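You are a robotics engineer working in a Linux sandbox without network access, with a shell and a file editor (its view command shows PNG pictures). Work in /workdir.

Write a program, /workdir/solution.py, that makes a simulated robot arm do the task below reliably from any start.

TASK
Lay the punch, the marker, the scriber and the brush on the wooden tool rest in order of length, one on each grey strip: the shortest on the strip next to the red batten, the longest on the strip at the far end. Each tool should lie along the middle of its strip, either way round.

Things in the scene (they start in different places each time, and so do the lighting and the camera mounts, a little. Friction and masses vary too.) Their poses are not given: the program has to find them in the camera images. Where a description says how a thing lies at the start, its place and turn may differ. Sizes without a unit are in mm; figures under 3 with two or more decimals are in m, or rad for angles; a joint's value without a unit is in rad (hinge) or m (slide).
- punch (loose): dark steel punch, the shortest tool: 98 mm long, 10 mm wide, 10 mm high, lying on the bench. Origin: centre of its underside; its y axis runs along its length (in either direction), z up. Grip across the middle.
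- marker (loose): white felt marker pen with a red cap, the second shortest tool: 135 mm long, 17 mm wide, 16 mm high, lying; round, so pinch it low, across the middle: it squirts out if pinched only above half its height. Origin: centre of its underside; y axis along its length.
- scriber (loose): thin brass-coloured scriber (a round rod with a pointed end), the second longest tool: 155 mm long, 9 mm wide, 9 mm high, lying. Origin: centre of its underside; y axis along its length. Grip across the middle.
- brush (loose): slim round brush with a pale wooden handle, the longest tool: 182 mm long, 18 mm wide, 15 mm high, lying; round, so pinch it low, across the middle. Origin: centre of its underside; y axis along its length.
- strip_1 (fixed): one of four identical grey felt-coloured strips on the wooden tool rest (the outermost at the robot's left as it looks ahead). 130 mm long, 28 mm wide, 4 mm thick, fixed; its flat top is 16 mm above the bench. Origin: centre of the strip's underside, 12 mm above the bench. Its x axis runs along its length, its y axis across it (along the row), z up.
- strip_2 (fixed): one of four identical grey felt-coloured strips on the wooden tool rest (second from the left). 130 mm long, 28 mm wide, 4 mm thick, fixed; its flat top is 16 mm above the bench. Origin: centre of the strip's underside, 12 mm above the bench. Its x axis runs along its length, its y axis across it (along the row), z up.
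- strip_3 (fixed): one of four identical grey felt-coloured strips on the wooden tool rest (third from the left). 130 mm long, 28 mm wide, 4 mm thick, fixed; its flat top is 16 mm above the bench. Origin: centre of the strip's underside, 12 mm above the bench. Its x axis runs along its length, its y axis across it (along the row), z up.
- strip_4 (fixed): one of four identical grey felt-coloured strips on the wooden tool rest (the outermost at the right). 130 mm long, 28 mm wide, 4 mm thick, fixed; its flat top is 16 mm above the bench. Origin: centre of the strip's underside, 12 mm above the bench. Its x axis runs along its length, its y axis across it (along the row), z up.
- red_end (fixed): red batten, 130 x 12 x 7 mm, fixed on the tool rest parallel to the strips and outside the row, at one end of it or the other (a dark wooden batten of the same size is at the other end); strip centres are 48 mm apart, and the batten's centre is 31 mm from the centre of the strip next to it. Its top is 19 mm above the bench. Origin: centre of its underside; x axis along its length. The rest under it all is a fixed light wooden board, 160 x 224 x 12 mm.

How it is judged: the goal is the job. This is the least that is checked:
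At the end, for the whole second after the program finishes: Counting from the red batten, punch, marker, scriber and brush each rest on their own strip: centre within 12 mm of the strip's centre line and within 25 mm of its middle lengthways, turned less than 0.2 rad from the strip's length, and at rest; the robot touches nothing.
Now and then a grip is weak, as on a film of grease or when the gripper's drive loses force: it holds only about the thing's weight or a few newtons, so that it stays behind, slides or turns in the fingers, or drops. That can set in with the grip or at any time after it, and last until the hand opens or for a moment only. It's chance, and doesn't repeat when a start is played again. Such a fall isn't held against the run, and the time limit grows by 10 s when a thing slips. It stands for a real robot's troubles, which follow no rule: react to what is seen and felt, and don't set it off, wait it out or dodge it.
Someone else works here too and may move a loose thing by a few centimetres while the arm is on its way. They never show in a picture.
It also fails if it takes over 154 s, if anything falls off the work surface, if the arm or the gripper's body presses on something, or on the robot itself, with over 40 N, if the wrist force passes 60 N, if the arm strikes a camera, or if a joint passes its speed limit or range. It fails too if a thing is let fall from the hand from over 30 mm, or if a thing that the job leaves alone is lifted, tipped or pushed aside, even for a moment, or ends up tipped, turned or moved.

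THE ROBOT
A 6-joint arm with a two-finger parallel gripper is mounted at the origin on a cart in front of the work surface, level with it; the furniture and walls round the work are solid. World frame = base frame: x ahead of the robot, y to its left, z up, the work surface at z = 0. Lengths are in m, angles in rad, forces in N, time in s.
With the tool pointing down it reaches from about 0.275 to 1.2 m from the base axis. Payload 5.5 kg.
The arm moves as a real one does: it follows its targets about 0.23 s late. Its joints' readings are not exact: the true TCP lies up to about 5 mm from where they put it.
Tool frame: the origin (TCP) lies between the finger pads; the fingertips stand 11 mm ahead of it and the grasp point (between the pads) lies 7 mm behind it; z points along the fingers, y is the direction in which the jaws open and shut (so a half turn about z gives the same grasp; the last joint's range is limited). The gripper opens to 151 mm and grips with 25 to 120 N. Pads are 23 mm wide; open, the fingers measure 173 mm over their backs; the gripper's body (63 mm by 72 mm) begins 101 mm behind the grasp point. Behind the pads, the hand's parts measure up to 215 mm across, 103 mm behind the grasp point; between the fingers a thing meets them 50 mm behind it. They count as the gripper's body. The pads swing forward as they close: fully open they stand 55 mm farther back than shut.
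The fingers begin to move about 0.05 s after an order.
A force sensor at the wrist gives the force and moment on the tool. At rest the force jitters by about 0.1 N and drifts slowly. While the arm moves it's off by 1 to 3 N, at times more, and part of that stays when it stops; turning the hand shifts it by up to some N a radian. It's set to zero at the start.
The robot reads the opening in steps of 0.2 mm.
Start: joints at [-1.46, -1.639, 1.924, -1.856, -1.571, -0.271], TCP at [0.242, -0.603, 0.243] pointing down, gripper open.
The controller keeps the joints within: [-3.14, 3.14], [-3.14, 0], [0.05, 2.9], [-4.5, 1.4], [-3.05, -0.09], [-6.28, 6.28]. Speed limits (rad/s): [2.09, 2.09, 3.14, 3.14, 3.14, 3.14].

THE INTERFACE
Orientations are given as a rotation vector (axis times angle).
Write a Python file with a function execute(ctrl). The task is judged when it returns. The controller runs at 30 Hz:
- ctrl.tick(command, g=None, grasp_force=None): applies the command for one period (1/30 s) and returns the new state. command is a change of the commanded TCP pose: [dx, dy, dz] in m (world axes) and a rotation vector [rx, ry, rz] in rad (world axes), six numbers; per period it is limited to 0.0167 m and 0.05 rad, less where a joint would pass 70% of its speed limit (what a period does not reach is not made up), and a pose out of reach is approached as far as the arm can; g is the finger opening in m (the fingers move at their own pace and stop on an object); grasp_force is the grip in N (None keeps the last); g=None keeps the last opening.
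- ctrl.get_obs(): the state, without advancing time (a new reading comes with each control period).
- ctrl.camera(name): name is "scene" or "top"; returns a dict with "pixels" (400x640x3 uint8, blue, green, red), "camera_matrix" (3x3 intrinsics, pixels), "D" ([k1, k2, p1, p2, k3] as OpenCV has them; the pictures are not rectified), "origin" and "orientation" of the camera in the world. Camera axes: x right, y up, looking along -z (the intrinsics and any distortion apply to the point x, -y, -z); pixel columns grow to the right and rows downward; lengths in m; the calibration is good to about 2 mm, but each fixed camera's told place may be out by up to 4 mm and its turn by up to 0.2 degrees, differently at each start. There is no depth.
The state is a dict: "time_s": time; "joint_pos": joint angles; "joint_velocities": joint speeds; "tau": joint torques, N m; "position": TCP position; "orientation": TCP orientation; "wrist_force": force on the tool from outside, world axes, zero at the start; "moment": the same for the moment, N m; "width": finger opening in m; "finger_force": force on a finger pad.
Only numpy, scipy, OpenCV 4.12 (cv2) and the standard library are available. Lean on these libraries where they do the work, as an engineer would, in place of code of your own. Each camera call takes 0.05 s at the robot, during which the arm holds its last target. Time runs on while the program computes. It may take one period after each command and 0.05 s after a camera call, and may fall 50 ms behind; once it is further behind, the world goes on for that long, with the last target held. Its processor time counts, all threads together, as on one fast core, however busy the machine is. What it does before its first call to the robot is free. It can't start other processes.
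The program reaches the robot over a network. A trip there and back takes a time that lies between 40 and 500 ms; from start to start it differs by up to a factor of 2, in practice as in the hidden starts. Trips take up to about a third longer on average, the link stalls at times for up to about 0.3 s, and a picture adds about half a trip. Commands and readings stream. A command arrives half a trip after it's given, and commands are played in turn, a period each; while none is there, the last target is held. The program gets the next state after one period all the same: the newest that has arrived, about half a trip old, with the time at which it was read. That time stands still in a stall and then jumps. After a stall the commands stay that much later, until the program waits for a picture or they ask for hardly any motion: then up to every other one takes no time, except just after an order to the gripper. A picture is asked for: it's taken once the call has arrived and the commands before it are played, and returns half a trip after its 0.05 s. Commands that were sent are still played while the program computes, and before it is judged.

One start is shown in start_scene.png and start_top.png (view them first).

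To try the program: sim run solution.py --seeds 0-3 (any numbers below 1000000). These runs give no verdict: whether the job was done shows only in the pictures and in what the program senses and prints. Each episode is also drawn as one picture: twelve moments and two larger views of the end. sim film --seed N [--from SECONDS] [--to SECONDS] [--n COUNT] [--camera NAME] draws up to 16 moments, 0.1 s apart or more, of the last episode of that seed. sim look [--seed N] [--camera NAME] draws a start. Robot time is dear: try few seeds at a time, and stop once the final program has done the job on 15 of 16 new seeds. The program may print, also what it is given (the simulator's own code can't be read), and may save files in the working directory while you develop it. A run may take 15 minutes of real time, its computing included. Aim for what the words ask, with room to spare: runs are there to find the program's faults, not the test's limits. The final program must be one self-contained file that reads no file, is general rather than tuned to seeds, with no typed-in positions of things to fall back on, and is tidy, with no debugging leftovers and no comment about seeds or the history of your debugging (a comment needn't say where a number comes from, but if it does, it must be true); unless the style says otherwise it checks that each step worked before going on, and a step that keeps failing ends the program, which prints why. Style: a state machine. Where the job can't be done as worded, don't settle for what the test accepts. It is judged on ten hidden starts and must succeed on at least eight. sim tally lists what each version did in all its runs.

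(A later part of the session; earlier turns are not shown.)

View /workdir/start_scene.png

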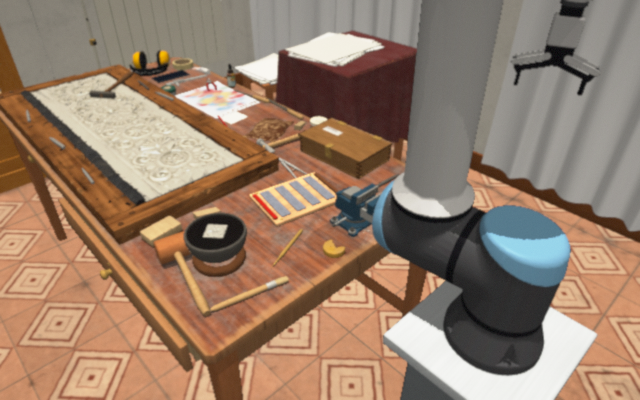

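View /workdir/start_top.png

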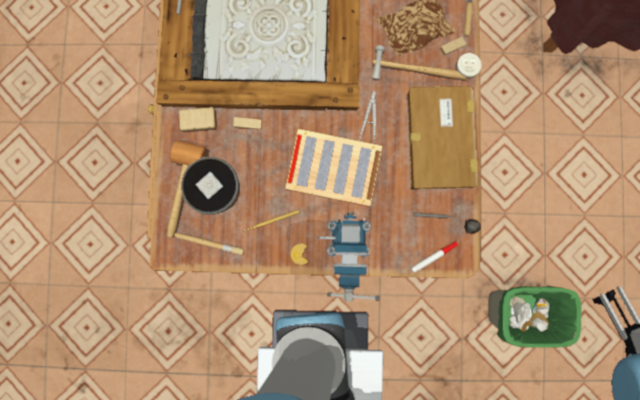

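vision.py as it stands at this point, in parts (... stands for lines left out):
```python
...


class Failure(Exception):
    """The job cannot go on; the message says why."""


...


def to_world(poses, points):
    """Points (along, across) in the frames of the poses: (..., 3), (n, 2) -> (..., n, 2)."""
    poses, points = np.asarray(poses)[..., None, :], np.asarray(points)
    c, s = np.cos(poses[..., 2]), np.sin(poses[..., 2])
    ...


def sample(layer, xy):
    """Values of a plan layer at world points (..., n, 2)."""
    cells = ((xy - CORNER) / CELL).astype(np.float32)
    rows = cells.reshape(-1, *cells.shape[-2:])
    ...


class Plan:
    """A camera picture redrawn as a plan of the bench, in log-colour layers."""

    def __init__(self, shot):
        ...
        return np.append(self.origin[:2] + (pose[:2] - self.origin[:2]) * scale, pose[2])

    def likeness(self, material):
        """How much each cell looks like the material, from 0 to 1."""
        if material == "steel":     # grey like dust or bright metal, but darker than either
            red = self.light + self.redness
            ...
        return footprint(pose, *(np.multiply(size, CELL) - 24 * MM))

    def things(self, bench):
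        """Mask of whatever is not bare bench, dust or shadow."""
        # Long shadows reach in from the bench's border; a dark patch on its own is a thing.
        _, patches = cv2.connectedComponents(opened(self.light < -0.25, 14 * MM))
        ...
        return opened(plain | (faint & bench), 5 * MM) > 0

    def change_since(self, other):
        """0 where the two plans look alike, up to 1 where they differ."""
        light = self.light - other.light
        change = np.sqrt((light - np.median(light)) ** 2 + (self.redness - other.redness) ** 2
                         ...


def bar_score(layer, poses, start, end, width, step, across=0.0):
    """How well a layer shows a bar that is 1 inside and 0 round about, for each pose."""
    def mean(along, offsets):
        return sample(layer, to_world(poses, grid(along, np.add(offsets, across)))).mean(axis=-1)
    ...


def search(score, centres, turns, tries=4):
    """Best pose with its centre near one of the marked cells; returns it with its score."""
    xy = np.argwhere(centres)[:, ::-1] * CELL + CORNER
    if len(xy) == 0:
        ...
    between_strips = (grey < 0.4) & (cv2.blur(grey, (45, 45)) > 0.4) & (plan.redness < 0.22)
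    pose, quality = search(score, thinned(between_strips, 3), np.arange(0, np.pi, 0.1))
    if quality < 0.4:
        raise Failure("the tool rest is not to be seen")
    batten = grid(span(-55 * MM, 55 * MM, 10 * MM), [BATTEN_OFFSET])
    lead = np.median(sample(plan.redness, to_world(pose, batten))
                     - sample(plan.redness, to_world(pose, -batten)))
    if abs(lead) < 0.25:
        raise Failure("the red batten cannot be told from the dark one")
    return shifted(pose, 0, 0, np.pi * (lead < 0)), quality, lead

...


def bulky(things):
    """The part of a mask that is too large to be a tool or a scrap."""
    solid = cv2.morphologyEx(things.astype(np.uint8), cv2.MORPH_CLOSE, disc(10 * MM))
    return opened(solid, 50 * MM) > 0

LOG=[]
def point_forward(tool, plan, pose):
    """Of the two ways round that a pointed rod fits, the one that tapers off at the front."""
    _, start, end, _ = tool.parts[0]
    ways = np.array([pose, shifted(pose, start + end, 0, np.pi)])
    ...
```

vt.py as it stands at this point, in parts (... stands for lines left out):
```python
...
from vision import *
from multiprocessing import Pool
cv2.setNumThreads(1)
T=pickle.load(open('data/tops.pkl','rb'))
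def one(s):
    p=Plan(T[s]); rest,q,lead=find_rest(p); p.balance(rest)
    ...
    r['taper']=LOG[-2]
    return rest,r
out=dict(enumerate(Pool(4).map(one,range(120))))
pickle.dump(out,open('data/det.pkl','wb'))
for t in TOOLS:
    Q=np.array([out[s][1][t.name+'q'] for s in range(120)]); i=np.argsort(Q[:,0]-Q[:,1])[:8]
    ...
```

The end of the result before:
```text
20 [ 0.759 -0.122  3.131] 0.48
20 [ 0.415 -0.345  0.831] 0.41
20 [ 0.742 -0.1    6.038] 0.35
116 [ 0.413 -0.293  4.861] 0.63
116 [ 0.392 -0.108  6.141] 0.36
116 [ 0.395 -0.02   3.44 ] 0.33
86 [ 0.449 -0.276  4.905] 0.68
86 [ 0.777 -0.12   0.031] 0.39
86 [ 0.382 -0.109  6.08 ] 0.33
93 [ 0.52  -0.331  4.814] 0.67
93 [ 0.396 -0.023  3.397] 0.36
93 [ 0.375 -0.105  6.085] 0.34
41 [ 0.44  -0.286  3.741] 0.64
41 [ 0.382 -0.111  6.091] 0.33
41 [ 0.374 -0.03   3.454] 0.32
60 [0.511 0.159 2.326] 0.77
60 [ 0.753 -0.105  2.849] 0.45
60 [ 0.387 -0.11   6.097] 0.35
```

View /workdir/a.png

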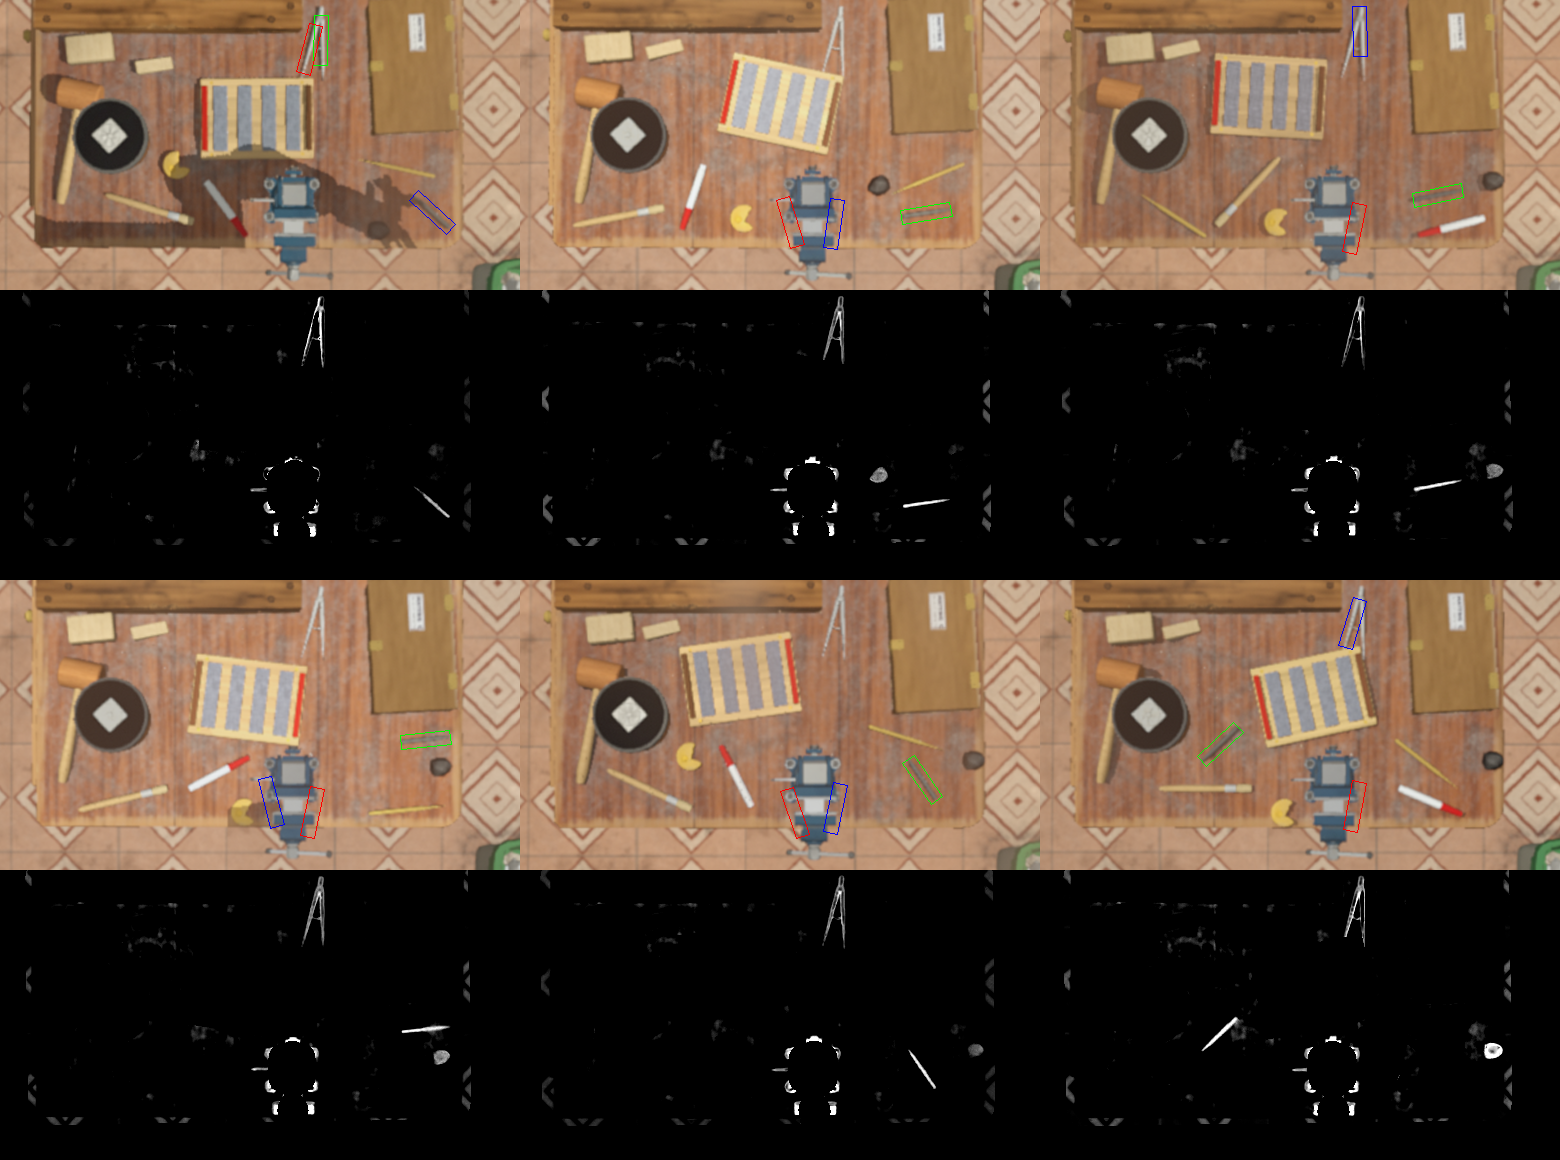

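```bash
cd /workdir; cat > solution.py <<'E'
"""Lay the punch, marker, scriber and brush on the tool rest in order of length.

A state machine (class Job) goes round

    survey -> approach -> confirm -> descend -> grip -> carry -> set_down -> release -> withdraw

and any step that goes wrong leads through withdraw to a fresh survey. The survey is made with
the arm out of the way. It checks every tool against its strip, so it also notices tools that
were dropped, moved or badly laid, and it ends the job once all four lie right.
"""
from collections import Counter
from dataclasses import dataclass
from itertools import product

import cv2
import numpy as np
from scipy.spatial.transform import Rotation

MM = 1e-3


class Failure(Exception):
    """The job cannot go on; the message says why."""


class Setback(Exception):
    """This try at a tool has gone wrong; the message says how."""


# -------------------------------------------------------------------- the things

@dataclass(frozen=True)
class Tool:
    name: str
    slot: int               # its strip, counted from the red batten
    length: float
    width: float            # where it is gripped
    height: float
    parts: tuple            # (material, from, to, width) along its axis
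    pointed: bool = False   # a barely visible point follows its last part


TOOLS = (
    Tool("marker", 1, 135 * MM, 16 * MM, 16 * MM,
         (("white", -67 * MM, 24 * MM, 16 * MM), ("red", 25 * MM, 67 * MM, 12 * MM))),
    Tool("scriber", 2, 155 * MM, 9 * MM, 9 * MM,
         (("brass", -77 * MM, 45 * MM, 7 * MM),), pointed=True),
    Tool("brush", 3, 182 * MM, 14 * MM, 15 * MM,
         (("wood", -88 * MM, 38 * MM, 12 * MM), ("white", 40 * MM, 61 * MM, 13 * MM))),
    Tool("punch", 0, 98 * MM, 10 * MM, 10 * MM,
         (("steel", -47 * MM, 47 * MM, 8 * MM),)),
)

# Log R/G and log G/B less the bench's (shadows hardly change either), and the spread in each.
MATERIALS = {
    "white": (-0.30, -0.20, 0.06, 0.07),
    "red": (1.20, -0.18, 0.50, 0.25),
    "brass": (-0.14, 0.37, 0.08, 0.12),
    "wood": (-0.15, 0.11, 0.055, 0.07),
}

STRIP_LENGTH, STRIP_WIDTH, STRIP_PITCH, STRIP_TOP = 130 * MM, 28 * MM, 48 * MM, 16 * MM
BOARD_LENGTH, BOARD_WIDTH = 160 * MM, 224 * MM
BATTEN_WIDTH, BATTEN_TOP, BATTEN_OFFSET = 12 * MM, 19 * MM, 1.5 * STRIP_PITCH + 31 * MM
LOW_TOP, TALL_TOP = 35 * MM, 115 * MM       # heights allowed for small and for bulky clutter


# ------------------------------------------- plane geometry: a pose is (x, y, turn)

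def wrap(angle, period=2 * np.pi):
    return (angle + period / 2) % period - period / 2


def to_world(poses, points):
    """Points (along, across) in the frames of the poses: (..., 3), (n, 2) -> (..., n, 2)."""
    poses, points = np.asarray(poses)[..., None, :], np.asarray(points)
    c, s = np.cos(poses[..., 2]), np.sin(poses[..., 2])
    return np.stack([poses[..., 0] + c * points[:, 0] - s * points[:, 1],
                     poses[..., 1] + s * points[:, 0] + c * points[:, 1]], axis=-1)


def shifted(pose, along, across, turn=0.0):
    return np.append(to_world(pose, [(along, across)])[0], pose[2] + turn)


def axes(pose):
    """Unit vectors along and across a pose, as rows."""
    c, s = np.cos(pose[2]), np.sin(pose[2])
    return np.array([[c, s], [-s, c]])


def offset(pose, frame):
    """(along, across, turn) of a rod from a frame, whichever way round it lies."""
    return np.append(axes(frame) @ (pose[:2] - frame[:2]), wrap(pose[2] - frame[2], np.pi))


def grid(*ranges):
    return np.stack(np.meshgrid(*ranges, indexing="ij"), axis=-1).reshape(-1, len(ranges))


def span(low, high, step):
    return np.linspace(low, high, max(2, round((high - low) / step) + 1))


def ramp(values, zero, one):
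    return np.clip((values - zero) / (one - zero), 0, 1)


# ---------------------------------------------------------- plans of the bench

CELL = 2 * MM
CORNER = np.array([0.26, -0.52])            # a plan covers the space ahead of the robot
COLS, ROWS = 290, 520
PLAN_HEIGHT = 6 * MM


def sample(layer, xy):
    """Values of a plan layer at world points (..., n, 2)."""
    cells = ((xy - CORNER) / CELL).astype(np.float32)
    rows = cells.reshape(-1, *cells.shape[-2:])
    values = cv2.remap(layer, rows, None, cv2.INTER_LINEAR, borderMode=cv2.BORDER_REPLICATE)
    return values.reshape(cells.shape[:-1])


def footprint(pose, length, width):
    """Mask of the cells under a rectangle."""
    corners = to_world(pose, np.array([(1, 1), (1, -1), (-1, -1), (-1, 1)]) * (length / 2, width / 2))
    mask = np.zeros((ROWS, COLS), np.uint8)
    cv2.fillConvexPoly(mask, np.round((corners - CORNER) / CELL * 16).astype(np.int32), 1, shift=4)
    return mask > 0


def disc(diameter):
    size = round(diameter / CELL) | 1
    return cv2.getStructuringElement(cv2.MORPH_ELLIPSE, (size, size))


def grown(mask, margin):
    return cv2.dilate(mask.astype(np.uint8), disc(2 * margin)) > 0


def opened(mask, diameter):
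    return cv2.morphologyEx(mask.astype(np.uint8), cv2.MORPH_OPEN, disc(diameter))


def bulky(mask):
    """The part of a mask that is too large to be a tool or a scrap."""
    solid = cv2.morphologyEx(mask.astype(np.uint8), cv2.MORPH_CLOSE, disc(10 * MM))
    return opened(solid, 50 * MM) > 0


def distance_from(mask):
    """Distance of each cell from the edge of a mask, negative inside it."""
    outside, inside = (cv2.distanceTransform(m.astype(np.uint8), cv2.DIST_L2, 5) for m in (~mask, mask))
    return np.minimum(np.where(mask, 0.5 - inside, outside - 0.5) * np.float32(CELL), np.float32(1))


def thinned(mask, every):
    sparse = np.zeros_like(mask)
    sparse[::every, ::every] = mask[::every, ::every]
    return sparse


class Plan:
    """A camera picture redrawn as a plan of the bench, in log-colour layers."""

    def __init__(self, shot):
        self.origin = np.asarray(shot["origin"], float)
        to_camera = np.diag([1, -1, -1]) @ Rotation.from_rotvec(shot["orientation"]).as_matrix().T
        first_cell = np.append(CORNER, PLAN_HEIGHT) - self.origin
        cell_to_ray = to_camera @ np.column_stack([(CELL, 0, 0), (0, CELL, 0), first_cell])
        maps = cv2.initUndistortRectifyMap(
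            np.asarray(shot["camera_matrix"], float), np.asarray(shot["D"], float),
            np.linalg.inv(cell_to_ray), np.eye(3), (COLS, ROWS), cv2.CV_32FC1)
        self.pixels = cv2.remap(shot["pixels"], *maps, cv2.INTER_CUBIC)
        blue, green, red = cv2.split(np.log(self.pixels.astype(np.float32) + 8))
        self.light, self.redness, self.yellowness = green, red - green, green - blue

    def balance(self, bare):
        """Make the layers relative to a mask of mostly bare bench."""
        for layer in (self.light, self.redness, self.yellowness):
            layer -= np.median(layer[bare])

    def scale_at(self, z):
        """Things at height z are this much nearer to the camera's foot than they seem."""
        return (self.origin[2] - z) / (self.origin[2] - PLAN_HEIGHT)

    def true_pose(self, seen, z):
        return np.append(self.origin[:2] + (seen[:2] - self.origin[:2]) * self.scale_at(z), seen[2])

    def seen_pose(self, pose, z):
        return np.append(self.origin[:2] + (pose[:2] - self.origin[:2]) / self.scale_at(z), pose[2])

    def true_mask(self, seen, z):
        scale, foot = self.scale_at(z), (self.origin[:2] - CORNER) / CELL
        warp = np.column_stack([scale * np.eye(2), (1 - scale) * foot])
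        return cv2.warpAffine(seen.astype(np.uint8), warp, (COLS, ROWS), flags=cv2.INTER_NEAREST) > 0

    def colours(self, xy):
        return np.stack([sample(self.redness, xy), sample(self.yellowness, xy)], axis=-1)

    def likeness(self, material):
        """How much each cell looks like the material, from 0 to 1."""
        if material == "steel":     # grey like dust or bright metal, but darker than either
            darker = cv2.morphologyEx(self.light + self.redness, cv2.MORPH_BLACKHAT, disc(22 * MM))
            brighter = cv2.morphologyEx(self.light, cv2.MORPH_TOPHAT, disc(14 * MM))
            return (ramp(self.redness, -0.08, -0.22) * ramp(self.yellowness, 0.0, -0.08)
                    * ramp(darker, -0.2, 0.2) * ramp(brighter, 0.28, 0.14))
        redness, yellowness, red_spread, yellow_spread = MATERIALS[material]
        return np.exp(-0.5 * (((self.redness - redness) / red_spread) ** 2
                              + ((self.yellowness - yellowness) / yellow_spread) ** 2))

    def change_since(self, other):
        """0 where the two plans look alike, up to 1 where they differ."""
        light = self.light - other.light
        change = np.sqrt((light - np.median(light)) ** 2 + (self.redness - other.redness) ** 2
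                         + (self.yellowness - other.yellowness) ** 2)
        return ramp(change, 0.05, 0.12)

    def bench(self):
        """Mask of the bench top inside its pale border: the rectangle round the reddish patches."""
        _, labels, stats, _ = cv2.connectedComponentsWithStats(
            opened(cv2.blur(self.redness, (3, 3)) > -0.025, 24 * MM))
        large = np.flatnonzero(stats[1:, cv2.CC_STAT_AREA] * CELL ** 2 > 0.004) + 1
        if len(large) == 0:
            raise Failure("the bench top is not to be seen")
        centre, size, turn = cv2.minAreaRect(cv2.findNonZero(np.isin(labels, large).astype(np.uint8)))
        pose = np.append(CORNER + np.multiply(centre, CELL), np.radians(turn))
        return footprint(pose, *(np.multiply(size, CELL) - 24 * MM))

    def things(self, bench):
        """Mask of whatever is not bare bench, dust or shadow."""
        # Long shadows reach in from the bench's border; a dark patch on its own is a thing.
        _, patches = cv2.connectedComponents(opened(self.light < -0.25, 14 * MM))
        shadow = (patches > 0) & np.isin(patches, patches[grown(~bench, 20 * MM)])
        dark = opened((self.light < -1.0) | ((self.light < -0.4) & ~shadow), 24 * MM) > 0
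        red = np.ascontiguousarray(self.pixels[..., 2])
        sooty = (red + 8.0 < 0.84 * (cv2.medianBlur(red, 51) + 8.0)) & (self.redness < -0.08)
        if (shadow & bench).any():
            greyer = self.redness < np.median(self.redness[shadow & bench]) - 0.13
            sooty = np.where(grown(shadow, 6 * MM), greyer & shadow & bench, sooty)
        yellow = self.yellowness - 0.8 * self.redness
        plain = (self.redness < -0.28) | (yellow > 0.28) | dark | sooty
        faint = (self.redness < -0.2) | (yellow > 0.15) | (self.redness > 0.35)
        return opened(plain | (faint & bench), 5 * MM) > 0


# ------------------------------------------------- finding the rest and the tools

def bar_score(layer, poses, start, end, width, step, across=0.0):
    """How well a layer shows a bar that is 1 inside and 0 round about, for each pose."""
    def mean(along, offsets):
        return sample(layer, to_world(poses, grid(along, np.add(offsets, across)))).mean(axis=-1)

    along = span(start + 2 * MM, end - 2 * MM, step)
    flank = width / 2 + 4 * MM
    sides = np.maximum(mean(along, [flank]), mean(along, [-flank]))
    ends = mean([start - 10 * MM, start - 4 * MM, end + 4 * MM, end + 10 * MM], [0])
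    return mean(along, [-width / 4, width / 4]) - sides - 0.3 * ends


def joint_score(scores):
    """Score of a thing whose bars must all be there."""
    return (np.mean(scores, axis=0) + np.min(scores, axis=0)) / 2


def refine(score, pose, reach=6 * MM):
    """Climb to the best pose near a rough one; returns it with its score."""
    steps = grid(*[np.linspace(-1, 1, 5)] * 3)
    while reach > 0.4 * MM:
        poses = np.column_stack([to_world(pose, steps[:, :2] * (1.5 * reach, reach)),
                                 pose[2] + steps[:, 2] * reach / (60 * MM)])
        scores = score(poses, 4 * MM)
        pose = poses[scores.argmax()]
        reach /= 2
    return pose, float(scores.max())


def search(score, centres, turns, tries=3):
    """Best pose with its centre near one of the marked cells; returns it with its score."""
    xy = np.argwhere(centres)[:, ::-1] * CELL + CORNER
    if len(xy) == 0:
        return None, 0.0
    poses = np.array([np.column_stack([xy, np.full(len(xy), turn)]) for turn in turns])
    batches = np.array_split(poses.reshape(-1, 3), 1 + poses.size // 10000)
    scores = np.concatenate([score(batch, 16 * MM) for batch in batches])
    poses, fits = np.concatenate(batches), []
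    for _ in range(tries):
        rough = poses[scores.argmax()]
        fits.append(refine(score, rough))
        scores[(np.hypot(*(poses[:, :2] - rough[:2]).T) < 12 * MM)
               & (abs(wrap(poses[:, 2] - rough[2])) < 0.3)] = -np.inf
    return max(fits, key=lambda fit: fit[1])


def find_rest(plan):
    """Seen pose of the tool rest, x along the strips and y towards the red batten."""
    grey = ramp(plan.yellowness, 0.3, 0.0)

    def score(poses, step):
        return joint_score([bar_score(grey, poses, -STRIP_LENGTH / 2, STRIP_LENGTH / 2, STRIP_WIDTH,
                                      2 * step, (slot - 1.5) * STRIP_PITCH) for slot in range(4)])

    between_strips = (grey < 0.4) & (cv2.blur(grey, (45, 45)) > 0.4) & (plan.redness < 0.22)
    pose, quality = search(score, thinned(between_strips, 3), np.arange(0, np.pi, 0.1))
    if quality < 0.4:
        raise Failure("the tool rest is not to be seen")
    batten = grid(span(-55 * MM, 55 * MM, 10 * MM), [BATTEN_OFFSET])
    redder = np.median(sample(plan.redness, to_world(pose, batten))
                       - sample(plan.redness, to_world(pose, -batten)))
    if abs(redder) < 0.25:
        raise Failure("the red batten cannot be told from the dark one")
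    return shifted(pose, 0, 0, np.pi * (redder < 0))


def find_tool(tool, plan, allowed, expected=None):
    """Seen pose of a tool, or None. 'allowed' weights the cells that it may cover."""
    layers = {part[0]: plan.likeness(part[0]) * allowed for part in tool.parts}

    def score(poses, step):
        return joint_score([bar_score(layers[material], poses, *shape, step)
                            for material, *shape in tool.parts])

    body = layers[tool.parts[0][0]]
    ridges = thinned(body - cv2.blur(body, (19, 19)) > 0.25, 2)
    quality = 0.0
    if expected is not None:
        turns = expected[2] + grid([0, np.pi], span(-0.16, 0.16, 0.08)).sum(axis=1)
        pose, quality = search(score, ridges & footprint(expected, 140 * MM, 36 * MM), turns)
    if quality < 0.5:
        pose, quality = search(score, ridges, np.arange(0, 2 * np.pi, 0.08))
    if quality < 0.28:
        return None
    return point_forward(tool, plan, pose) if tool.pointed else pose


def point_forward(tool, plan, pose):
    """Of the two ways round that a pointed rod fits, the one that tapers off at the front."""
    _, start, end, _ = tool.parts[0]
    ways = np.array([pose, shifted(pose, start + end, 0, np.pi)])
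    brassy = plan.yellowness - plan.redness

    def line(low, high):
        middle, left, right = (sample(brassy, to_world(ways, grid(span(low, high, CELL), [across])))
                               for across in (0, -7 * MM, 7 * MM))
        return (middle - (left + right) / 2).mean(axis=1)

    return ways[np.argmax(line(end + 2 * MM, end + 16 * MM) - line(end - 16 * MM, end - 4 * MM))]


class Glimpse:
    """How a tool stands out along its length in one camera, to check it while partly hidden."""

    STEP = 4 * MM

    def __init__(self, tool, plan, seen, top=None):
        along = np.concatenate([np.arange(start + 4 * MM, end - 3 * MM, self.STEP)
                                for _, start, end, _ in tool.parts])
        flank = tool.width / 2 + 5 * MM
        self.lines = [grid(along, [across]) for across in (0, -flank, flank)]
        if top is not None:     # the cameras disagree a little: line this one up with the top one
            tries = np.array([shifted(seen, 0, across) for across in span(-14 * MM, 14 * MM, MM)])
            seen = tries[np.clip(top.strength(self.read(plan, tries)[0]), 0, 1.5).sum(axis=-1).argmax()]
        self.seen = seen
        self.contrast, self.flanks = self.read(plan, seen)
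        self.usable = np.linalg.norm(self.contrast, axis=-1) > 0.1
        if top is not None:
            self.usable &= top.usable & (top.strength(self.contrast) > 0.5)
            if self.usable.mean() < 0.5:
                self.usable[:] = False

    def read(self, plan, seen):
        middle, left, right = (plan.colours(to_world(seen, line)) for line in self.lines)
        return middle - (left + right) / 2, np.array([left, right])

    def strength(self, contrast):
        return (contrast * self.contrast).sum(axis=-1) / ((self.contrast ** 2).sum(axis=-1) + 1e-6)

    def compare(self, plan):
        """Lengths of the tool that are seen to be there, and seen to be gone."""
        contrast, flanks = self.read(plan, self.seen)
        in_view = self.usable & (np.linalg.norm(flanks - self.flanks, axis=-1).max(axis=0) < 0.13)
        strength = self.strength(contrast)
        return (self.STEP * np.sum(in_view & (strength > 0.55)),
                self.STEP * np.sum(in_view & (np.linalg.norm(contrast, axis=-1) < 0.1) & (strength < 0.25)))


class Bench:
    """What the cameras say about the bench, in the top camera's coordinates."""

    def __init__(self, camera):
        self.camera = camera
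        self.first = self.plan = Plan(camera("top"))
        self.rest = self.plan.true_pose(find_rest(self.plan), STRIP_TOP)
        self.board = footprint(self.rest, BOARD_LENGTH + 2 * MM, BOARD_WIDTH + 2 * MM)
        self.bare = grown(self.board, 50 * MM) & ~grown(self.board, 6 * MM)
        self.plan.balance(self.bare)
        self.top = self.plan.bench()
        things = self.plan.things(self.top)
        tall = bulky(things & ~grown(self.board, 8 * MM))
        self.tall = distance_from(tall | self.plan.true_mask(tall, 0.9 * TALL_TOP))
        self.inland = distance_from(~self.top)
        self.poses, self.seen = {}, {}
        allowed = grown(self.top, 30 * MM) & ~grown(self.board, 3 * MM)
        self.find_tools(allowed.astype(np.float32), {}, scenery=grown(tall, 14 * MM))
        self.first_places = np.zeros_like(self.top)
        for tool, seen in self.seen.items():
            self.first_places |= footprint(seen, tool.length + 16 * MM, tool.width + 16 * MM)

    def look(self, name):
        plan = Plan(self.camera(name))
        plan.balance(self.bare)
        return plan

    def survey(self, expected):
        """Find the tools again: each is where it first was, or where the picture has changed."""
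        self.plan = self.look("top")
        self.find_tools(np.maximum(self.plan.change_since(self.first), self.first_places), expected)

    def find_tools(self, allowed, expected, scenery=None):
        self.poses, self.seen = {}, {}
        for tool in TOOLS:
            if tool.name == "punch" and scenery is not None:    # much of the scenery is dark metal
                allowed[scenery] = 0
            seen = find_tool(tool, self.plan, allowed, expected.get(tool))
            if seen is not None:
                allowed[footprint(seen, tool.length, tool.width + 2 * MM)] = 0
                self.seen[tool] = seen
                self.poses[tool] = self.plan.true_pose(seen, self.support(tool, seen) + tool.height / 2)

    def strip(self, tool):
        return shifted(self.rest, 0, (1.5 - tool.slot) * STRIP_PITCH)

    def error(self, tool):
        return offset(self.poses[tool], self.strip(tool))

    def support(self, tool, pose):
        """The highest that the underside of a tool lying at this pose can be."""
        return STRIP_TOP if (footprint(pose, tool.length - 16 * MM, CELL) & self.board).any() else 0.0

    def low_clutter(self, tool):
        """Distances from everything that the fingers must miss when they take this tool."""
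        clutter = self.plan.things(self.top)
        clutter &= ~footprint(self.seen[tool], tool.length + 16 * MM, tool.width + 20 * MM)
        if self.support(tool, self.poses[tool]):
            clutter &= ~grown(self.board, 8 * MM)
            for across in (-BATTEN_OFFSET, BATTEN_OFFSET):
                clutter |= footprint(shifted(self.rest, 0, across), STRIP_LENGTH, BATTEN_WIDTH - CELL)
        else:
            clutter |= self.board
        for other, pose in self.poses.items():
            if other is not tool:
                clutter |= footprint(pose, other.length, other.width)
        return distance_from(clutter)

    def glimpses(self, tool):
        top = Glimpse(tool, self.plan, self.seen[tool])
        scene, pose = self.look("scene"), self.poses[tool]
        seen = scene.seen_pose(pose, self.support(tool, pose) + tool.height / 2)
        return {"top": top, "scene": Glimpse(tool, scene, seen, top)}


# ------------------------------------------------------------ the hand and grasps

TIP_AHEAD, PAD_WIDTH, FINGER_THICKNESS, FINGER_LINK = 11 * MM, 23 * MM, 11 * MM, 76 * MM
FINGER_GIVE = 0.115 * MM        # the opening reads this much less per newton of grip
TIP_GAP = 0.8 * MM              # fingertips above the bench when they are shut on a tool


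def hand_rotation(angles):
    """Rotation for (yaw, pitch, roll); with no pitch or roll the hand points straight down."""
    return Rotation.from_euler("ZYX", np.add(angles, (0, 0, np.pi)))


def hand_outline(opening):
    """Points on the outside of the hand, in the tool frame."""
    half = opening / 2
    tip = TIP_AHEAD - FINGER_LINK + np.sqrt(FINGER_LINK ** 2 - half ** 2)
    levels = ((0, PAD_WIDTH / 2, half + FINGER_THICKNESS), (35 * MM, PAD_WIDTH / 2, half + 13 * MM),
              (57 * MM, 22 * MM, half + 32 * MM), (70 * MM, 22 * MM, half + 32 * MM),
              (95 * MM, 22 * MM, half / 2 + 35 * MM), (118 * MM, 32 * MM, 38 * MM),
              (160 * MM, 32 * MM, 38 * MM))
    ring = np.array([(u, v) for u, v in product((-1, -0.5, 0, 0.5, 1), repeat=2) if 1 in (abs(u), abs(v))])
    return np.concatenate([np.column_stack([ring * (depth, width), np.full(len(ring), tip - behind)])
                           for behind, depth, width in levels])


def reach_below(rotation, opening):
    """How far the lowest point of the hand is below the TCP."""
    return -rotation.apply(hand_outline(opening))[:, 2].min()


def hazard(margin):
    """Cost of passing something by this margin, given a few millimetres of error."""
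    return np.exp(-np.maximum(margin, 0) / (3.5 * MM)) - np.minimum(margin, 0) / (3.5 * MM)


@dataclass
class Grasp:
    """How the hand holds a tool, in the tool's frame."""
    along: float
    pitch: float
    roll: float
    opening: float
    cost: float = 0.0
    margin: float = 1.0     # to the nearest bulky thing

    def hand_pose(self, tool, pose, z, near_yaw):
        """(x, y, z, yaw, pitch, roll) of the hand for a tool at this pose."""
        lean = hand_rotation((0, self.pitch, self.roll))
        forward = lean.apply((0, 0, 1))
        drop = reach_below(lean, tool.width) + TIP_GAP - tool.height / 2
        along, across = (self.along, 0) + forward[:2] / forward[2] * drop
        yaw = near_yaw + wrap(pose[2] - near_yaw, np.pi)
        sign = np.sign(np.cos(yaw - pose[2]))
        return np.array([*shifted(pose, along, across)[:2], z, yaw, sign * self.pitch, sign * self.roll])

    def outline(self, tool, pose):
        """The hand's outline round a tool at this pose: plan positions and heights."""
        hand = self.hand_pose(tool, pose, 0, pose[2])
        points = hand_rotation(hand[3:]).apply(hand_outline(self.opening))
        return points[:, :2] + hand[:2], points[:, 2] - points[:, 2].min()


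def plan_grasp(tool, pose, low, tall):
    """The grasp with the best margins: upright and central unless clutter is in the way."""
    alongs = np.linspace(-0.32, 0.32, 13) * tool.length
    moves = alongs[:, None, None] * axes(pose)[0]
    most_roll = np.arcsin((tool.height / 2 - 1.8 * MM) / (tool.width / 2 + FINGER_THICKNESS))
    leans = product((0, -0.3, 0.3, -0.55, 0.55), most_roll * np.array([0, -0.5, 0.5, -1, 1]))
    best = None
    for pitch, roll in leans:
        lean_cost = 0.4 * pitch ** 2 + 2 * roll ** 2
        if best is not None and lean_cost > best.cost:
            continue
        for slack in np.array([5, 7, 9, 11, 13]) * MM:
            grasp = Grasp(0.0, pitch, roll, tool.width + 2 * slack)
            xy, heights = grasp.outline(tool, pose)
            low_margin = sample(low, xy[heights < LOW_TOP] + moves).min(axis=1)
            tall_margin = sample(tall, xy[heights < TALL_TOP] + moves).min(axis=1)
            costs = (lean_cost + 0.12 * (alongs / (50 * MM)) ** 2
                     + hazard(slack) + hazard(low_margin) + 1.5 * hazard(tall_margin))
            i = costs.argmin()
            if best is None or costs[i] < best.cost:
                best = Grasp(alongs[i], pitch, roll, grasp.opening, costs[i], tall_margin[i])
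    return best


def arc(start, end, bulge):
    """Hand poses from start to end, bowed to the left of the straight way."""
    share = np.linspace(0, 1, 21)[:, None]
    way = (end - start)[:2]
    left = np.array([-way[1], way[0], 0, 0, 0, 0]) / max(np.linalg.norm(way), MM)
    return start + share * (end - start) + bulge * 4 * share * (1 - share) * left


def arc_round_base(start, end):
    """An arc that keeps its distance from the robot's base."""
    sagitta = (np.hypot(*start[:2]) + np.hypot(*end[:2]) - np.hypot(*(start + end)[:2])) / 2
    return arc(start, end, sagitta * np.sign(start[1] * end[0] - start[0] * end[1]))


def arc_over_bare_bench(start, end, tool, bench):
    """An arc from which a falling tool would land on the bench and not on bulky clutter."""
    def cost(bulge):
        poses = arc(start, end, bulge)[:, [0, 1, 3]]
        xy = to_world(poses, grid(np.linspace(-0.5, 0.5, 5) * tool.length, [0]))
        margin = np.minimum(sample(bench.tall, xy), sample(bench.inland, xy))
        return ramp(margin, 50 * MM, -30 * MM).mean() + 5 * bulge ** 2

    most = 0.4 * np.linalg.norm((end - start)[:2])
    return arc(start, end, min(np.linspace(-most, most, 13), key=cost))


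def at_height(hand, z):
    return np.concatenate([hand[:2], [z], hand[3:]])


# ------------------------------------------------------------------------ the arm

PERIOD = 1 / 30
TRAVEL_HEIGHT = 0.16            # of the TCP: the fingertips clear the clutter
FAST, CARRYING, GENTLE = 0.4, 0.17, 0.025       # speeds, m/s
TURN_SPEED, SWING_SPEED = 1.2, 0.95             # of the hand and round the base, rad/s
TOUCH_FORCE, KNOCK_FORCE = 4.0, 14.0
CREEP_LEAD = 1.0 * MM           # the arm is stiff: this much past a contact is some 35 N


class Arm:
    """Smooth and guarded moves. 'pose' is the commanded (x, y, z, yaw, pitch, roll)."""

    def __init__(self, ctrl):
        self.ctrl = ctrl
        self.state = ctrl.get_obs()
        self.pose = self.measured_pose(0.0)

    @property
    def time(self):
        return self.state["time_s"]

    @property
    def force(self):
        return np.array(self.state["wrist_force"])

    def measured_pose(self, near_yaw):
        flip = Rotation.from_euler("x", np.pi)
        yaw, pitch, roll = (Rotation.from_rotvec(self.state["orientation"]) * flip).as_euler("ZYX")
        return np.array([*self.state["position"], near_yaw + wrap(yaw - near_yaw), pitch, roll])

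    def step(self, pose=None, opening=None, grip=None):
        pose = self.pose if pose is None else pose
        turn = (hand_rotation(pose[3:]) * hand_rotation(self.pose[3:]).inv()).as_rotvec()
        self.state = self.ctrl.tick([*(pose[:3] - self.pose[:3]), *turn], opening, grip)
        self.pose = pose

    def wait(self, seconds, until=lambda: False):
        """Hold still until something is the case; returns whether it is."""
        end = self.time + seconds
        while not until() and self.time < end:
            self.step()
        return until()

    def move(self, waypoints, speed, watch=None):
        """Go through the waypoints, rounding the corners; 'watch' may raise a Setback."""
        path = np.vstack([self.pose, *waypoints])
        legs = np.diff(path, axis=0)
        durations = np.max([np.linalg.norm(legs[:, :3], axis=1) / speed,
                            abs(legs[:, 2]) / (0.7 * FAST),
                            np.linalg.norm(legs[:, 3:], axis=1) / TURN_SPEED,
                            abs(np.diff(np.arctan2(path[:, 1], path[:, 0]))) / SWING_SPEED], axis=0)
        times = np.append(0, np.cumsum(durations + 1e-6))
        window = np.hanning(17 if speed > GENTLE else 7)
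        ticks = np.arange(2 - len(window), times[-1] / PERIOD + len(window) - 1) * PERIOD
        smooth = [np.convolve(np.interp(ticks, times, axis), window / window.sum(), "valid")
                  for axis in path.T]
        for pose in np.column_stack(smooth):
            previous = self.pose
            self.step(pose)
            try:
                if watch:
                    watch()
            except Setback:
                self.brake(pose - previous)
                raise

    def brake(self, stride):
        """Stop a downward move at once and any other smoothly."""
        if stride[2] > -1e-5:
            for share in np.linspace(0.85, 0.15, 6):
                self.step(self.pose + share * stride)

    def settle(self, watch=None):
        """Wait for the arm to arrive, and make up any motion that the controller held back."""
        def arrived():
            if watch:
                watch()
            error = self.measured_pose(self.pose[3]) - self.pose
            return np.linalg.norm(error[:3]) < 1.0 * MM and np.linalg.norm(error[3:]) < 0.01

        if not self.wait(2.0, arrived):
            goal, self.pose = self.pose, self.measured_pose(self.pose[3])
            self.move([goal], CARRYING, watch)
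            if not self.wait(2.0, arrived):
                raise Setback("the arm did not arrive where it was sent")

    def knock_watch(self):
        """A watch that backs off upwards if the hand runs into something."""
        free = self.force

        def watch():
            if np.linalg.norm(self.force - free) > KNOCK_FORCE:
                self.back_off(3 * MM)
                raise Setback("the hand ran into something")
        return watch

    def back_off(self, rise):
        """Go at once to a little above where the hand was last measured."""
        z = self.state["position"][2] + rise
        while self.pose[2] < z - 1e-9:
            self.step(at_height(self.pose, min(z, self.pose[2] + 8 * MM)))

    def creep_down(self, lowest, free, watch=None):
        """Feel the way down, never far ahead of the last reading. Returns the contact's z or None."""
        patience = self.time + 2.0
        while True:
            z, push = self.state["position"][2], self.force - free
            if push[2] > TOUCH_FORCE or np.linalg.norm(push) > 2 * TOUCH_FORCE:
                self.back_off(0.2 * MM)
                return z
            if watch:
                watch()
            if z < lowest + 0.2 * MM or self.time > patience:
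                return None
            goal = max(lowest, z - CREEP_LEAD, self.pose[2] - 0.12 * MM)
            if goal < self.pose[2] - 0.01 * MM:
                patience = self.time + 2.0
            self.step(at_height(self.pose, min(goal, self.pose[2])))

    def held_width(self):
        """Width of what is between the fingers, allowing for their give."""
        return self.state["width"] + FINGER_GIVE * self.state["finger_force"]

    def open_to(self, opening):
        for width in np.linspace(self.state["width"], opening, 8)[1:]:
            self.step(opening=width)
        if not self.wait(2.0, lambda: self.state["width"] > opening - 1 * MM):
            raise Setback("the fingers did not open")


# ------------------------------------------------------------------------ the job

TIME_LIMIT, CYCLE_TIME, SLIP_ALLOWANCE = 154.0, 26.0, 10.0
GRIP_FORCE, LIGHT_GRIP_FORCE = 32.0, 12.0
HOVER_HEIGHT = 30 * MM          # of the fingertips, for the last look
MOST_TRIES = 5
WELL_LAID = np.array([10 * MM, 4 * MM, 0.07])       # along, across and turn
LAID = np.array([20 * MM, 9 * MM, 0.15])


class Alignment:
    """Kalman estimate of what to add to a place seen by the camera to send the hand there."""

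    def __init__(self):
        self.shift, self.covariance = np.zeros(2), (4 * MM) ** 2 * np.eye(2)

    def learn(self, picked, aimed, landed):
        """Use where a tool landed, given where it was picked and aimed (all the same way round)."""
        along, across, turn = offset(landed, aimed)
        if abs(along) > 18 * MM or abs(across) > 14 * MM or abs(turn) > 0.08:
            return      # it slipped, rolled or was moved
        # The fingers centre a tool sideways, but an error along it at the pick is carried with it.
        slope = np.array([axes(aimed)[0] - axes(picked)[0], axes(aimed)[1]])
        noise = np.diag([(3.5 * MM) ** 2, (1.3 * MM) ** 2])
        gain = self.covariance @ slope.T @ np.linalg.inv(slope @ self.covariance @ slope.T + noise)
        self.shift = self.shift - gain @ (along, across)
        self.covariance = (np.eye(2) - gain @ slope) @ self.covariance + (0.5 * MM) ** 2 * np.eye(2)


class Job:
    """The state machine. Each state is a method that returns the next one, or None at the end."""

    def __init__(self, ctrl):
        self.arm = Arm(ctrl)
        self.camera = ctrl.camera
        self.lookout = self.arm.pose.copy()
        self.bench = None
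        self.alignment = Alignment()
        self.touches = []           # (x, y, error of the height reading)
        self.tries, self.troubles = Counter(), {}
        self.deadline = TIME_LIMIT
        self.expected = {}          # where each tool should be at the next survey
        self.last_laid = None       # (tool, picked, aimed), still to be checked
        self.doubted = {}           # poses at which a last look said that the tool had gone
        # The try in hand:
        self.tool = self.pose = self.grasp = self.glimpses = self.aim = None
        self.support = self.hand_height = 0.0
        self.seen_in_place = False

    def run(self):
        state = self.survey
        while state is not None:
            try:
                state = state()
            except Setback as setback:
                if state == self.withdraw:
                    raise Failure(f"while withdrawing, {setback}") from None
                self.say(f"{self.tool.name}: {setback}")
                self.troubles[self.tool] = str(setback)
                state = self.withdraw

    def say(self, text):
        print(f"{self.arm.time:6.1f} s  {text}")

    def hand_pose(self, pose, z, near_yaw):
        hand = self.grasp.hand_pose(self.tool, pose, z, near_yaw)
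        hand[:2] += self.alignment.shift
        return hand

    def height_error(self):
        """Error of the height reading near the hand, and how far that may be out."""
        if not self.touches:
            return 0.0, 6.5 * MM
        return min(self.touches, key=lambda touch: np.hypot(*(touch[:2] - self.arm.pose[:2])))[2], 2.5 * MM

    def reach(self, opening):
        return reach_below(hand_rotation(self.arm.pose[3:]), opening)

    def check_hold(self):
        if self.arm.held_width() < 0.4 * self.tool.width:
            self.deadline += SLIP_ALLOWANCE
            raise Setback("it slipped out of the fingers")

    # States

    def survey(self):
        """With the arm out of the way, find the tools and choose which to lay next."""
        if self.bench is None:
            self.bench = Bench(self.camera)
        else:
            self.bench.survey(self.expected)
        poses = self.bench.poses
        self.expected.update(poses)
        if self.last_laid is not None:
            tool, picked, aimed = self.last_laid
            self.last_laid = None
            if tool in poses:
                self.alignment.learn(picked, aimed, poses[tool])
                along, across, turn = self.bench.error(tool)
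                self.say(f"{tool.name}: lies {across / MM:.1f} mm off the centre line, "
                         f"{along / MM:.1f} mm along, turned {turn:.2f} rad")

        def outside(limits):
            return [tool for tool in poses if (abs(self.bench.error(tool)) > limits).any()]

        todo = [tool for tool in outside(LAID) if self.tries[tool] < MOST_TRIES]
        if not todo and self.arm.time < self.deadline - 1.5 * CYCLE_TIME:
            todo = [tool for tool in outside(WELL_LAID) if self.tries[tool] < 3]
        if not todo or self.arm.time > self.deadline - CYCLE_TIME / 2:
            return self.finish([tool for tool in TOOLS if tool not in poses], outside(LAID))

        grasps = {tool: plan_grasp(tool, poses[tool], self.bench.low_clutter(tool), self.bench.tall)
                  for tool in todo}

        def drawback(tool):     # easy ones first; end strips wait until the alignment is known
            return grasps[tool].cost + 0.1 * (tool.slot in (0, 3)) + 0.05 * self.tries[tool]

        self.tool = min(todo, key=drawback)
        self.pose, self.grasp = poses[self.tool], grasps[self.tool]
        self.support = self.bench.support(self.tool, self.pose)
        self.glimpses = self.bench.glimpses(self.tool)
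        self.tries[self.tool] += 1
        return self.approach

    def finish(self, missing, astray):
        reasons = [f"the {tool.name} is not to be seen" for tool in missing]
        reasons += [f"the {tool.name} is not on its strip after {self.tries[tool]} tries "
                    f"(last trouble: {self.troubles.get(tool, 'none felt')})" for tool in astray]
        if reasons:
            raise Failure("; ".join(reasons))
        self.say("all four tools lie on their strips")

    def approach(self):
        """Bring the fingers over the tool."""
        arm = self.arm
        arm.step(opening=self.grasp.opening, grip=GRIP_FORCE)
        above = self.hand_pose(self.pose, TRAVEL_HEIGHT, arm.pose[3])
        hover = self.support + HOVER_HEIGHT + reach_below(hand_rotation(above[3:]), self.grasp.opening)
        watch = arm.knock_watch()
        arm.move([arc_round_base(arm.pose, above), at_height(above, hover + 10 * MM)], FAST, watch)
        arm.move([at_height(above, hover)], GENTLE, watch)
        arm.settle(watch)
        return self.confirm

    def confirm(self):
        """Take a last look, in case someone has moved the tool in the meantime."""
        there, gone = np.transpose([glimpse.compare(self.bench.look(name))
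                                    for name, glimpse in self.glimpses.items()])
        looks_moved = gone.max() > 10 * MM and not self.support
        self.seen_in_place = there.sum() > 18 * MM and not looks_moved
        doubted = self.doubted.get(self.tool)
        if looks_moved and (doubted is None or np.hypot(*offset(self.pose, doubted)[:2]) > 4 * MM):
            self.doubted[self.tool] = self.pose
            raise Setback("it is no longer where it was")
        return self.descend

    def descend(self):
        """Lower the open fingers round the tool and feel for what it lies on."""
        arm, tool = self.arm, self.tool
        error, doubt = self.height_error()
        ground = self.support + error + self.reach(self.grasp.opening)
        # Creep from the height at which the hand could first meet something.
        clear = BATTEN_TOP - STRIP_TOP if self.support else 0.0
        if not self.seen_in_place:
            clear = tool.height
        if self.grasp.margin < 1 * MM:
            clear = HOVER_HEIGHT
        free, watch = arm.force, arm.knock_watch()
        arm.move([at_height(arm.pose, min(arm.pose[2], ground + clear + doubt))], 2 * GENTLE, watch)
        # On the rest, the fingers must stay above the strips unless the tool was missed there.
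        on_strips = self.support and self.tries[tool] < MOST_TRIES - 1
        lowest = ground + TIP_GAP if on_strips else ground - self.support - doubt - 2 * MM
        z = arm.creep_down(lowest, free)
        if z is None and not on_strips:
            raise Setback("the fingers did not find the bench")
        if z is not None and z > ground + doubt + (BATTEN_TOP - STRIP_TOP if self.support else 0.0):
            raise Setback("the fingers came down on something")
        z = lowest if z is None else z
        if not self.support:
            error = z - self.reach(self.grasp.opening)
            self.touches.append(np.append(arm.pose[:2], error))
        # The pads swing forward as they shut.
        z += max(0.0, self.reach(tool.width) - self.reach(self.grasp.opening)) + TIP_GAP
        self.hand_height = max(z - error - self.support, self.reach(tool.width))
        arm.step(at_height(arm.pose, z))
        arm.wait(0.3)
        return self.grip

    def grip(self):
        """Shut the fingers, and go on only with a firm hold of something of the right width."""
        arm = self.arm

        def firm():
            return arm.state["finger_force"] > 0.7 * GRIP_FORCE

        for _ in range(3):
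            arm.step(opening=0.0, grip=GRIP_FORCE)
            arm.wait(1.2, firm)
            arm.wait(0.2)
            width = arm.held_width()
            if firm() and abs(width - self.tool.width) < 4.5 * MM:
                return self.carry
            weak = not firm() and width > 2 * MM
            arm.open_to(self.grasp.opening)
            if not weak:
                raise Setback(f"the fingers shut on {width / MM:.0f} mm")
            self.say(f"{self.tool.name}: the grip is weak, gripping again")
        raise Setback("the grip stays weak")

    def carry(self):
        """Take the tool to a little above its strip."""
        arm, bench = self.arm, self.bench
        held_turn = arm.pose[3] - self.pose[2]

        def drawback(aim):      # turning takes time, and the hand must clear the clutter
            xy, heights = self.grasp.outline(self.tool, aim)
            margin = sample(bench.tall, xy[None, heights + STRIP_TOP < TALL_TOP]).min()
            yaw = aim[2] + held_turn
            return abs(yaw - arm.pose[3]) + abs(yaw - self.lookout[3]) + 30 * hazard(margin)

        strip = bench.strip(self.tool)
        nearest = self.pose[2] + wrap(strip[2] - self.pose[2], np.pi)
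        self.aim = min((np.append(strip[:2], nearest + turn) for turn in (0, -np.pi, np.pi)), key=drawback)
        start = at_height(arm.pose, TRAVEL_HEIGHT)
        above = self.hand_pose(self.aim, TRAVEL_HEIGHT, self.aim[2] + held_turn)
        arm.move([arc_over_bare_bench(start, above, self.tool, bench)], CARRYING, self.check_hold)
        return self.set_down

    def set_down(self):
        """Lower the tool until it is felt to touch its strip."""
        arm = self.arm
        # A light grip lets a tool that has turned in the fingers give way when it touches.
        arm.step(opening=arm.held_width() - FINGER_GIVE * LIGHT_GRIP_FORCE)
        free, knock = arm.force, arm.knock_watch()

        def watch():
            self.check_hold()
            knock()

        error, doubt = self.height_error()
        down = STRIP_TOP + error + self.hand_height
        arm.move([at_height(arm.pose, down + 20 * MM)], CARRYING, watch)
        arm.settle(watch)
        arm.move([at_height(arm.pose, down + doubt + 2 * MM)], GENTLE, watch)
        arm.creep_down(down - doubt - 1 * MM, free, self.check_hold)
        return self.release

    def release(self):
        arm = self.arm
        arm.wait(0.2)
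        arm.open_to(arm.held_width() + 7 * MM)
        self.last_laid = self.tool, self.pose, self.aim
        self.expected[self.tool] = self.aim
        return self.withdraw

    def withdraw(self):
        """Go straight up and back out of the cameras' view."""
        arm = self.arm
        above = at_height(arm.pose, max(arm.pose[2], TRAVEL_HEIGHT))
        arm.move([arc_round_base(above, self.lookout)], FAST)
        arm.settle()
        return self.survey


def execute(ctrl):
    cv2.setNumThreads(1)
    try:
        Job(ctrl).run()
    except Failure as failure:
        print(f"Stopped: {failure}")
E
cat > vt.py <<'E'
import pickle,time,sys
import solution as S
from solution import *
from multiprocessing import Pool
cv2.setNumThreads(1)
T=pickle.load(open('data/tops.pkl','rb'))
Q=[]; _s=S.search
def srch(*a,**k):
    r=_s(*a,**k); Q.append(r[1]); return r
S.search=srch
def one(s):
    Q.clear(); t=time.process_time(); b=Bench(lambda n:T[s]); t1=time.process_time(); q=Q[1:]
    g={t.name:plan_grasp(t,b.poses[t],b.low_clutter(t),b.tall) for t in TOOLS}; t2=time.process_time()
    b.survey(b.poses); t3=time.process_time()
    return {t.name:p for t,p in b.poses.items()},g,q,(t1-t,t2-t1,t3-t2)
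out=Pool(4).map(one,range(120)); D=pickle.load(open('data/det.pkl','rb'))
print('times',np.mean([o[3] for o in out],0)); q=np.array([o[2] for o in out]); print('min q',q.min(0),q.argmin(0))
for s,(p,g,q,t) in enumerate(out):
    for n in p:
        o=offset(p[n],D[s][1][n])
        if np.hypot(*o[:2])>.004: print('DIFF',s,n,p[n].round(3),o.round(3))
        k=g[n]
        if k.cost>.2 or k.pitch or k.roll: print(s,n,'along %.0f pitch %.2f roll %.2f open %.0f cost %.2f margin %.0f'%(k.along*1e3,k.pitch,k.roll,k.opening*1e3,k.cost,k.margin*1e3))
E
python3 vt.py
```

```text
times [0.70600054 0.12072922 0.10902702]
min q [0.61508298 0.57886082 0.50584263 0.44709224] [49 71 71 20]
2 scriber along -25 pitch -0.30 roll 0.09 open 35 cost 0.11 margin 19
3 brush along 19 pitch 0.30 roll 0.00 open 40 cost 0.09 margin 17
8 marker along -14 pitch -0.30 roll 0.00 open 42 cost 0.08 margin 17
9 scriber along -50 pitch -0.55 roll 0.18 open 27 cost 0.48 margin 9
12 punch along 10 pitch 0.00 roll -0.10 open 32 cost 0.11 margin 13
14 scriber along 0 pitch 0.30 roll -0.09 open 35 cost 0.13 margin 14
19 punch along 0 pitch 0.00 roll -0.10 open 36 cost 0.06 margin 16
20 scriber along -17 pitch 0.00 roll -0.09 open 35 cost 0.07 margin 16
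DIFF 20 punch [ 0.777 -0.12   0.   ] [-0.018 -0.003  0.01 ]
20 punch along 16 pitch -0.55 roll 0.20 open 28 cost 0.41 margin 11
22 marker along 36 pitch 0.30 roll 0.00 open 42 cost 0.14 margin 16
22 punch along -16 pitch 0.00 roll 0.10 open 36 cost 0.07 margin 16
23 marker along 43 pitch 0.30 roll 0.00 open 42 cost 0.16 margin 19
23 scriber along -25 pitch -0.30 roll 0.09 open 35 cost 0.13 margin 15
25 marker along 22 pitch 0.30 roll 0.00 open 42 cost 0.09 margin 18
25 brush along 10 pitch 0.00 roll 0.16 open 40 cost 0.10 margin 18
26 scriber along 25 pitch 0.00 roll 0.09 open 31 cost 0.12 margin 14
27 scriber along 33 pitch 0.55 roll 0.18 open 35 cost 0.32 margin 11
31 punch along -26 pitch 0.00 roll 0.10 open 36 cost 0.12 margin 13
32 scriber along -25 pitch 0.00 roll -0.09 open 35 cost 0.09 margin 15
33 brush along 0 pitch 0.00 roll 0.16 open 40 cost 0.08 margin 18
34 marker along -43 pitch -0.55 roll -0.17 open 38 cost 0.43 margin 9
35 punch along -31 pitch -0.30 roll 0.10 open 36 cost 0.14 margin 16
37 marker along -29 pitch -0.30 roll 0.00 open 42 cost 0.11 margin 18
37 scriber along 25 pitch 0.30 roll -0.09 open 35 cost 0.11 margin 19
37 punch along 10 pitch 0.30 roll -0.10 open 36 cost 0.09 margin 18
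39 brush along -29 pitch -0.30 roll 0.00 open 40 cost 0.12 margin 16
39 punch along -16 pitch 0.00 roll 0.10 open 32 cost 0.15 margin 107
41 scriber along 41 pitch 0.30 roll 0.09 open 31 cost 0.22 margin 17
42 punch along 31 pitch 0.30 roll 0.10 open 36 cost 0.17 margin 12
43 brush along 39 pitch 0.30 roll 0.16 open 40 cost 0.22 margin 13
44 scriber along 0 pitch 0.00 roll 0.09 open 35 cost 0.06 margin 15
46 scriber along -50 pitch -0.55 roll -0.09 open 31 cost 0.35 margin 12
46 punch along -31 pitch -0.55 roll 0.20 open 24 cost 0.50 margin 9
47 scriber along 50 pitch 0.30 roll -0.09 open 31 cost 0.30 margin 10
48 scriber along -50 pitch -0.55 roll 0.00 open 31 cost 0.36 margin 16
50 brush along -58 pitch -0.30 roll 0.00 open 40 cost 0.25 margin 15
52 brush along 29 pitch 0.30 roll 0.00 open 40 cost 0.11 margin 17
52 punch along -10 pitch 0.00 roll 0.10 open 36 cost 0.06 margin 20
55 brush along 10 pitch 0.00 roll 0.16 open 40 cost 0.11 margin 13
56 scriber along -41 pitch -0.30 roll 0.00 open 35 cost 0.17 margin 17
60 punch along -16 pitch -0.30 roll 0.00 open 36 cost 0.08 margin 20
65 brush along 0 pitch 0.00 roll 0.16 open 40 cost 0.08 margin 20
66 marker along -43 pitch -0.30 roll 0.17 open 38 cost 0.30 margin 10
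67 marker along 36 pitch 0.30 roll 0.00 open 42 cost 0.15 margin 14
68 marker along 14 pitch 0.30 roll 0.00 open 42 cost 0.08 margin 18
68 punch along 16 pitch 0.00 roll -0.10 open 36 cost 0.10 margin 13
71 brush along -29 pitch -0.30 roll 0.00 open 40 cost 0.11 margin 17
71 punch along 5 pitch 0.00 roll -0.10 open 36 cost 0.05 margin 18
72 punch along 31 pitch 0.55 roll -0.20 open 28 cost 0.42 margin 10
73 marker along 7 pitch 0.00 roll -0.17 open 42 cost 0.12 margin 13
73 punch along 26 pitch 0.55 roll -0.10 open 36 cost 0.21 margin 17
74 punch along -5 pitch 0.00 roll 0.10 open 36 cost 0.06 margin 16
76 marker along -22 pitch 0.00 roll -0.17 open 42 cost 0.12 margin 15
79 scriber along 33 pitch 0.30 roll -0.09 open 35 cost 0.14 margin 18
82 brush along -29 pitch -0.30 roll 0.00 open 40 cost 0.13 margin 14
83 punch along 21 pitch 0.00 roll -0.10 open 36 cost 0.08 margin 15
84 marker along 43 pitch 0.55 roll -0.17 open 42 cost 0.32 margin 15
84 punch along -16 pitch -0.30 roll 0.00 open 36 cost 0.08 margin 19
89 marker along -36 pitch 0.00 roll 0.00 open 42 cost 0.21 margin 94
90 scriber along 17 pitch 0.30 roll 0.09 open 35 cost 0.10 margin 16
91 punch along 21 pitch 0.30 roll 0.00 open 36 cost 0.10 margin 15
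93 punch along 21 pitch 0.00 roll -0.20 open 32 cost 0.21 margin 11
94 brush along -39 pitch -0.30 roll 0.00 open 40 cost 0.14 margin 19
103 brush along 19 pitch 0.30 roll 0.00 open 40 cost 0.10 margin 15
105 marker along 22 pitch 0.30 roll 0.00 open 42 cost 0.10 margin 17
107 marker along -36 pitch -0.30 roll 0.00 open 42 cost 0.14 margin 15
109 brush along 39 pitch 0.30 roll 0.16 open 40 cost 0.22 margin 14
110 brush along -49 pitch -0.30 roll -0.32 open 36 cost 0.47 margin 11
110 punch along 21 pitch 0.30 roll 0.10 open 36 cost 0.11 margin 17
111 scriber along -50 pitch -0.30 roll 0.18 open 35 cost 0.25 margin 17
112 scriber along 17 pitch 0.00 roll 0.09 open 35 cost 0.07 margin 15
118 scriber along -50 pitch -0.30 roll -0.09 open 35 cost 0.22 margin 15
119 marker along -14 pitch -0.30 roll 0.00 open 42 cost 0.08 margin 18
```

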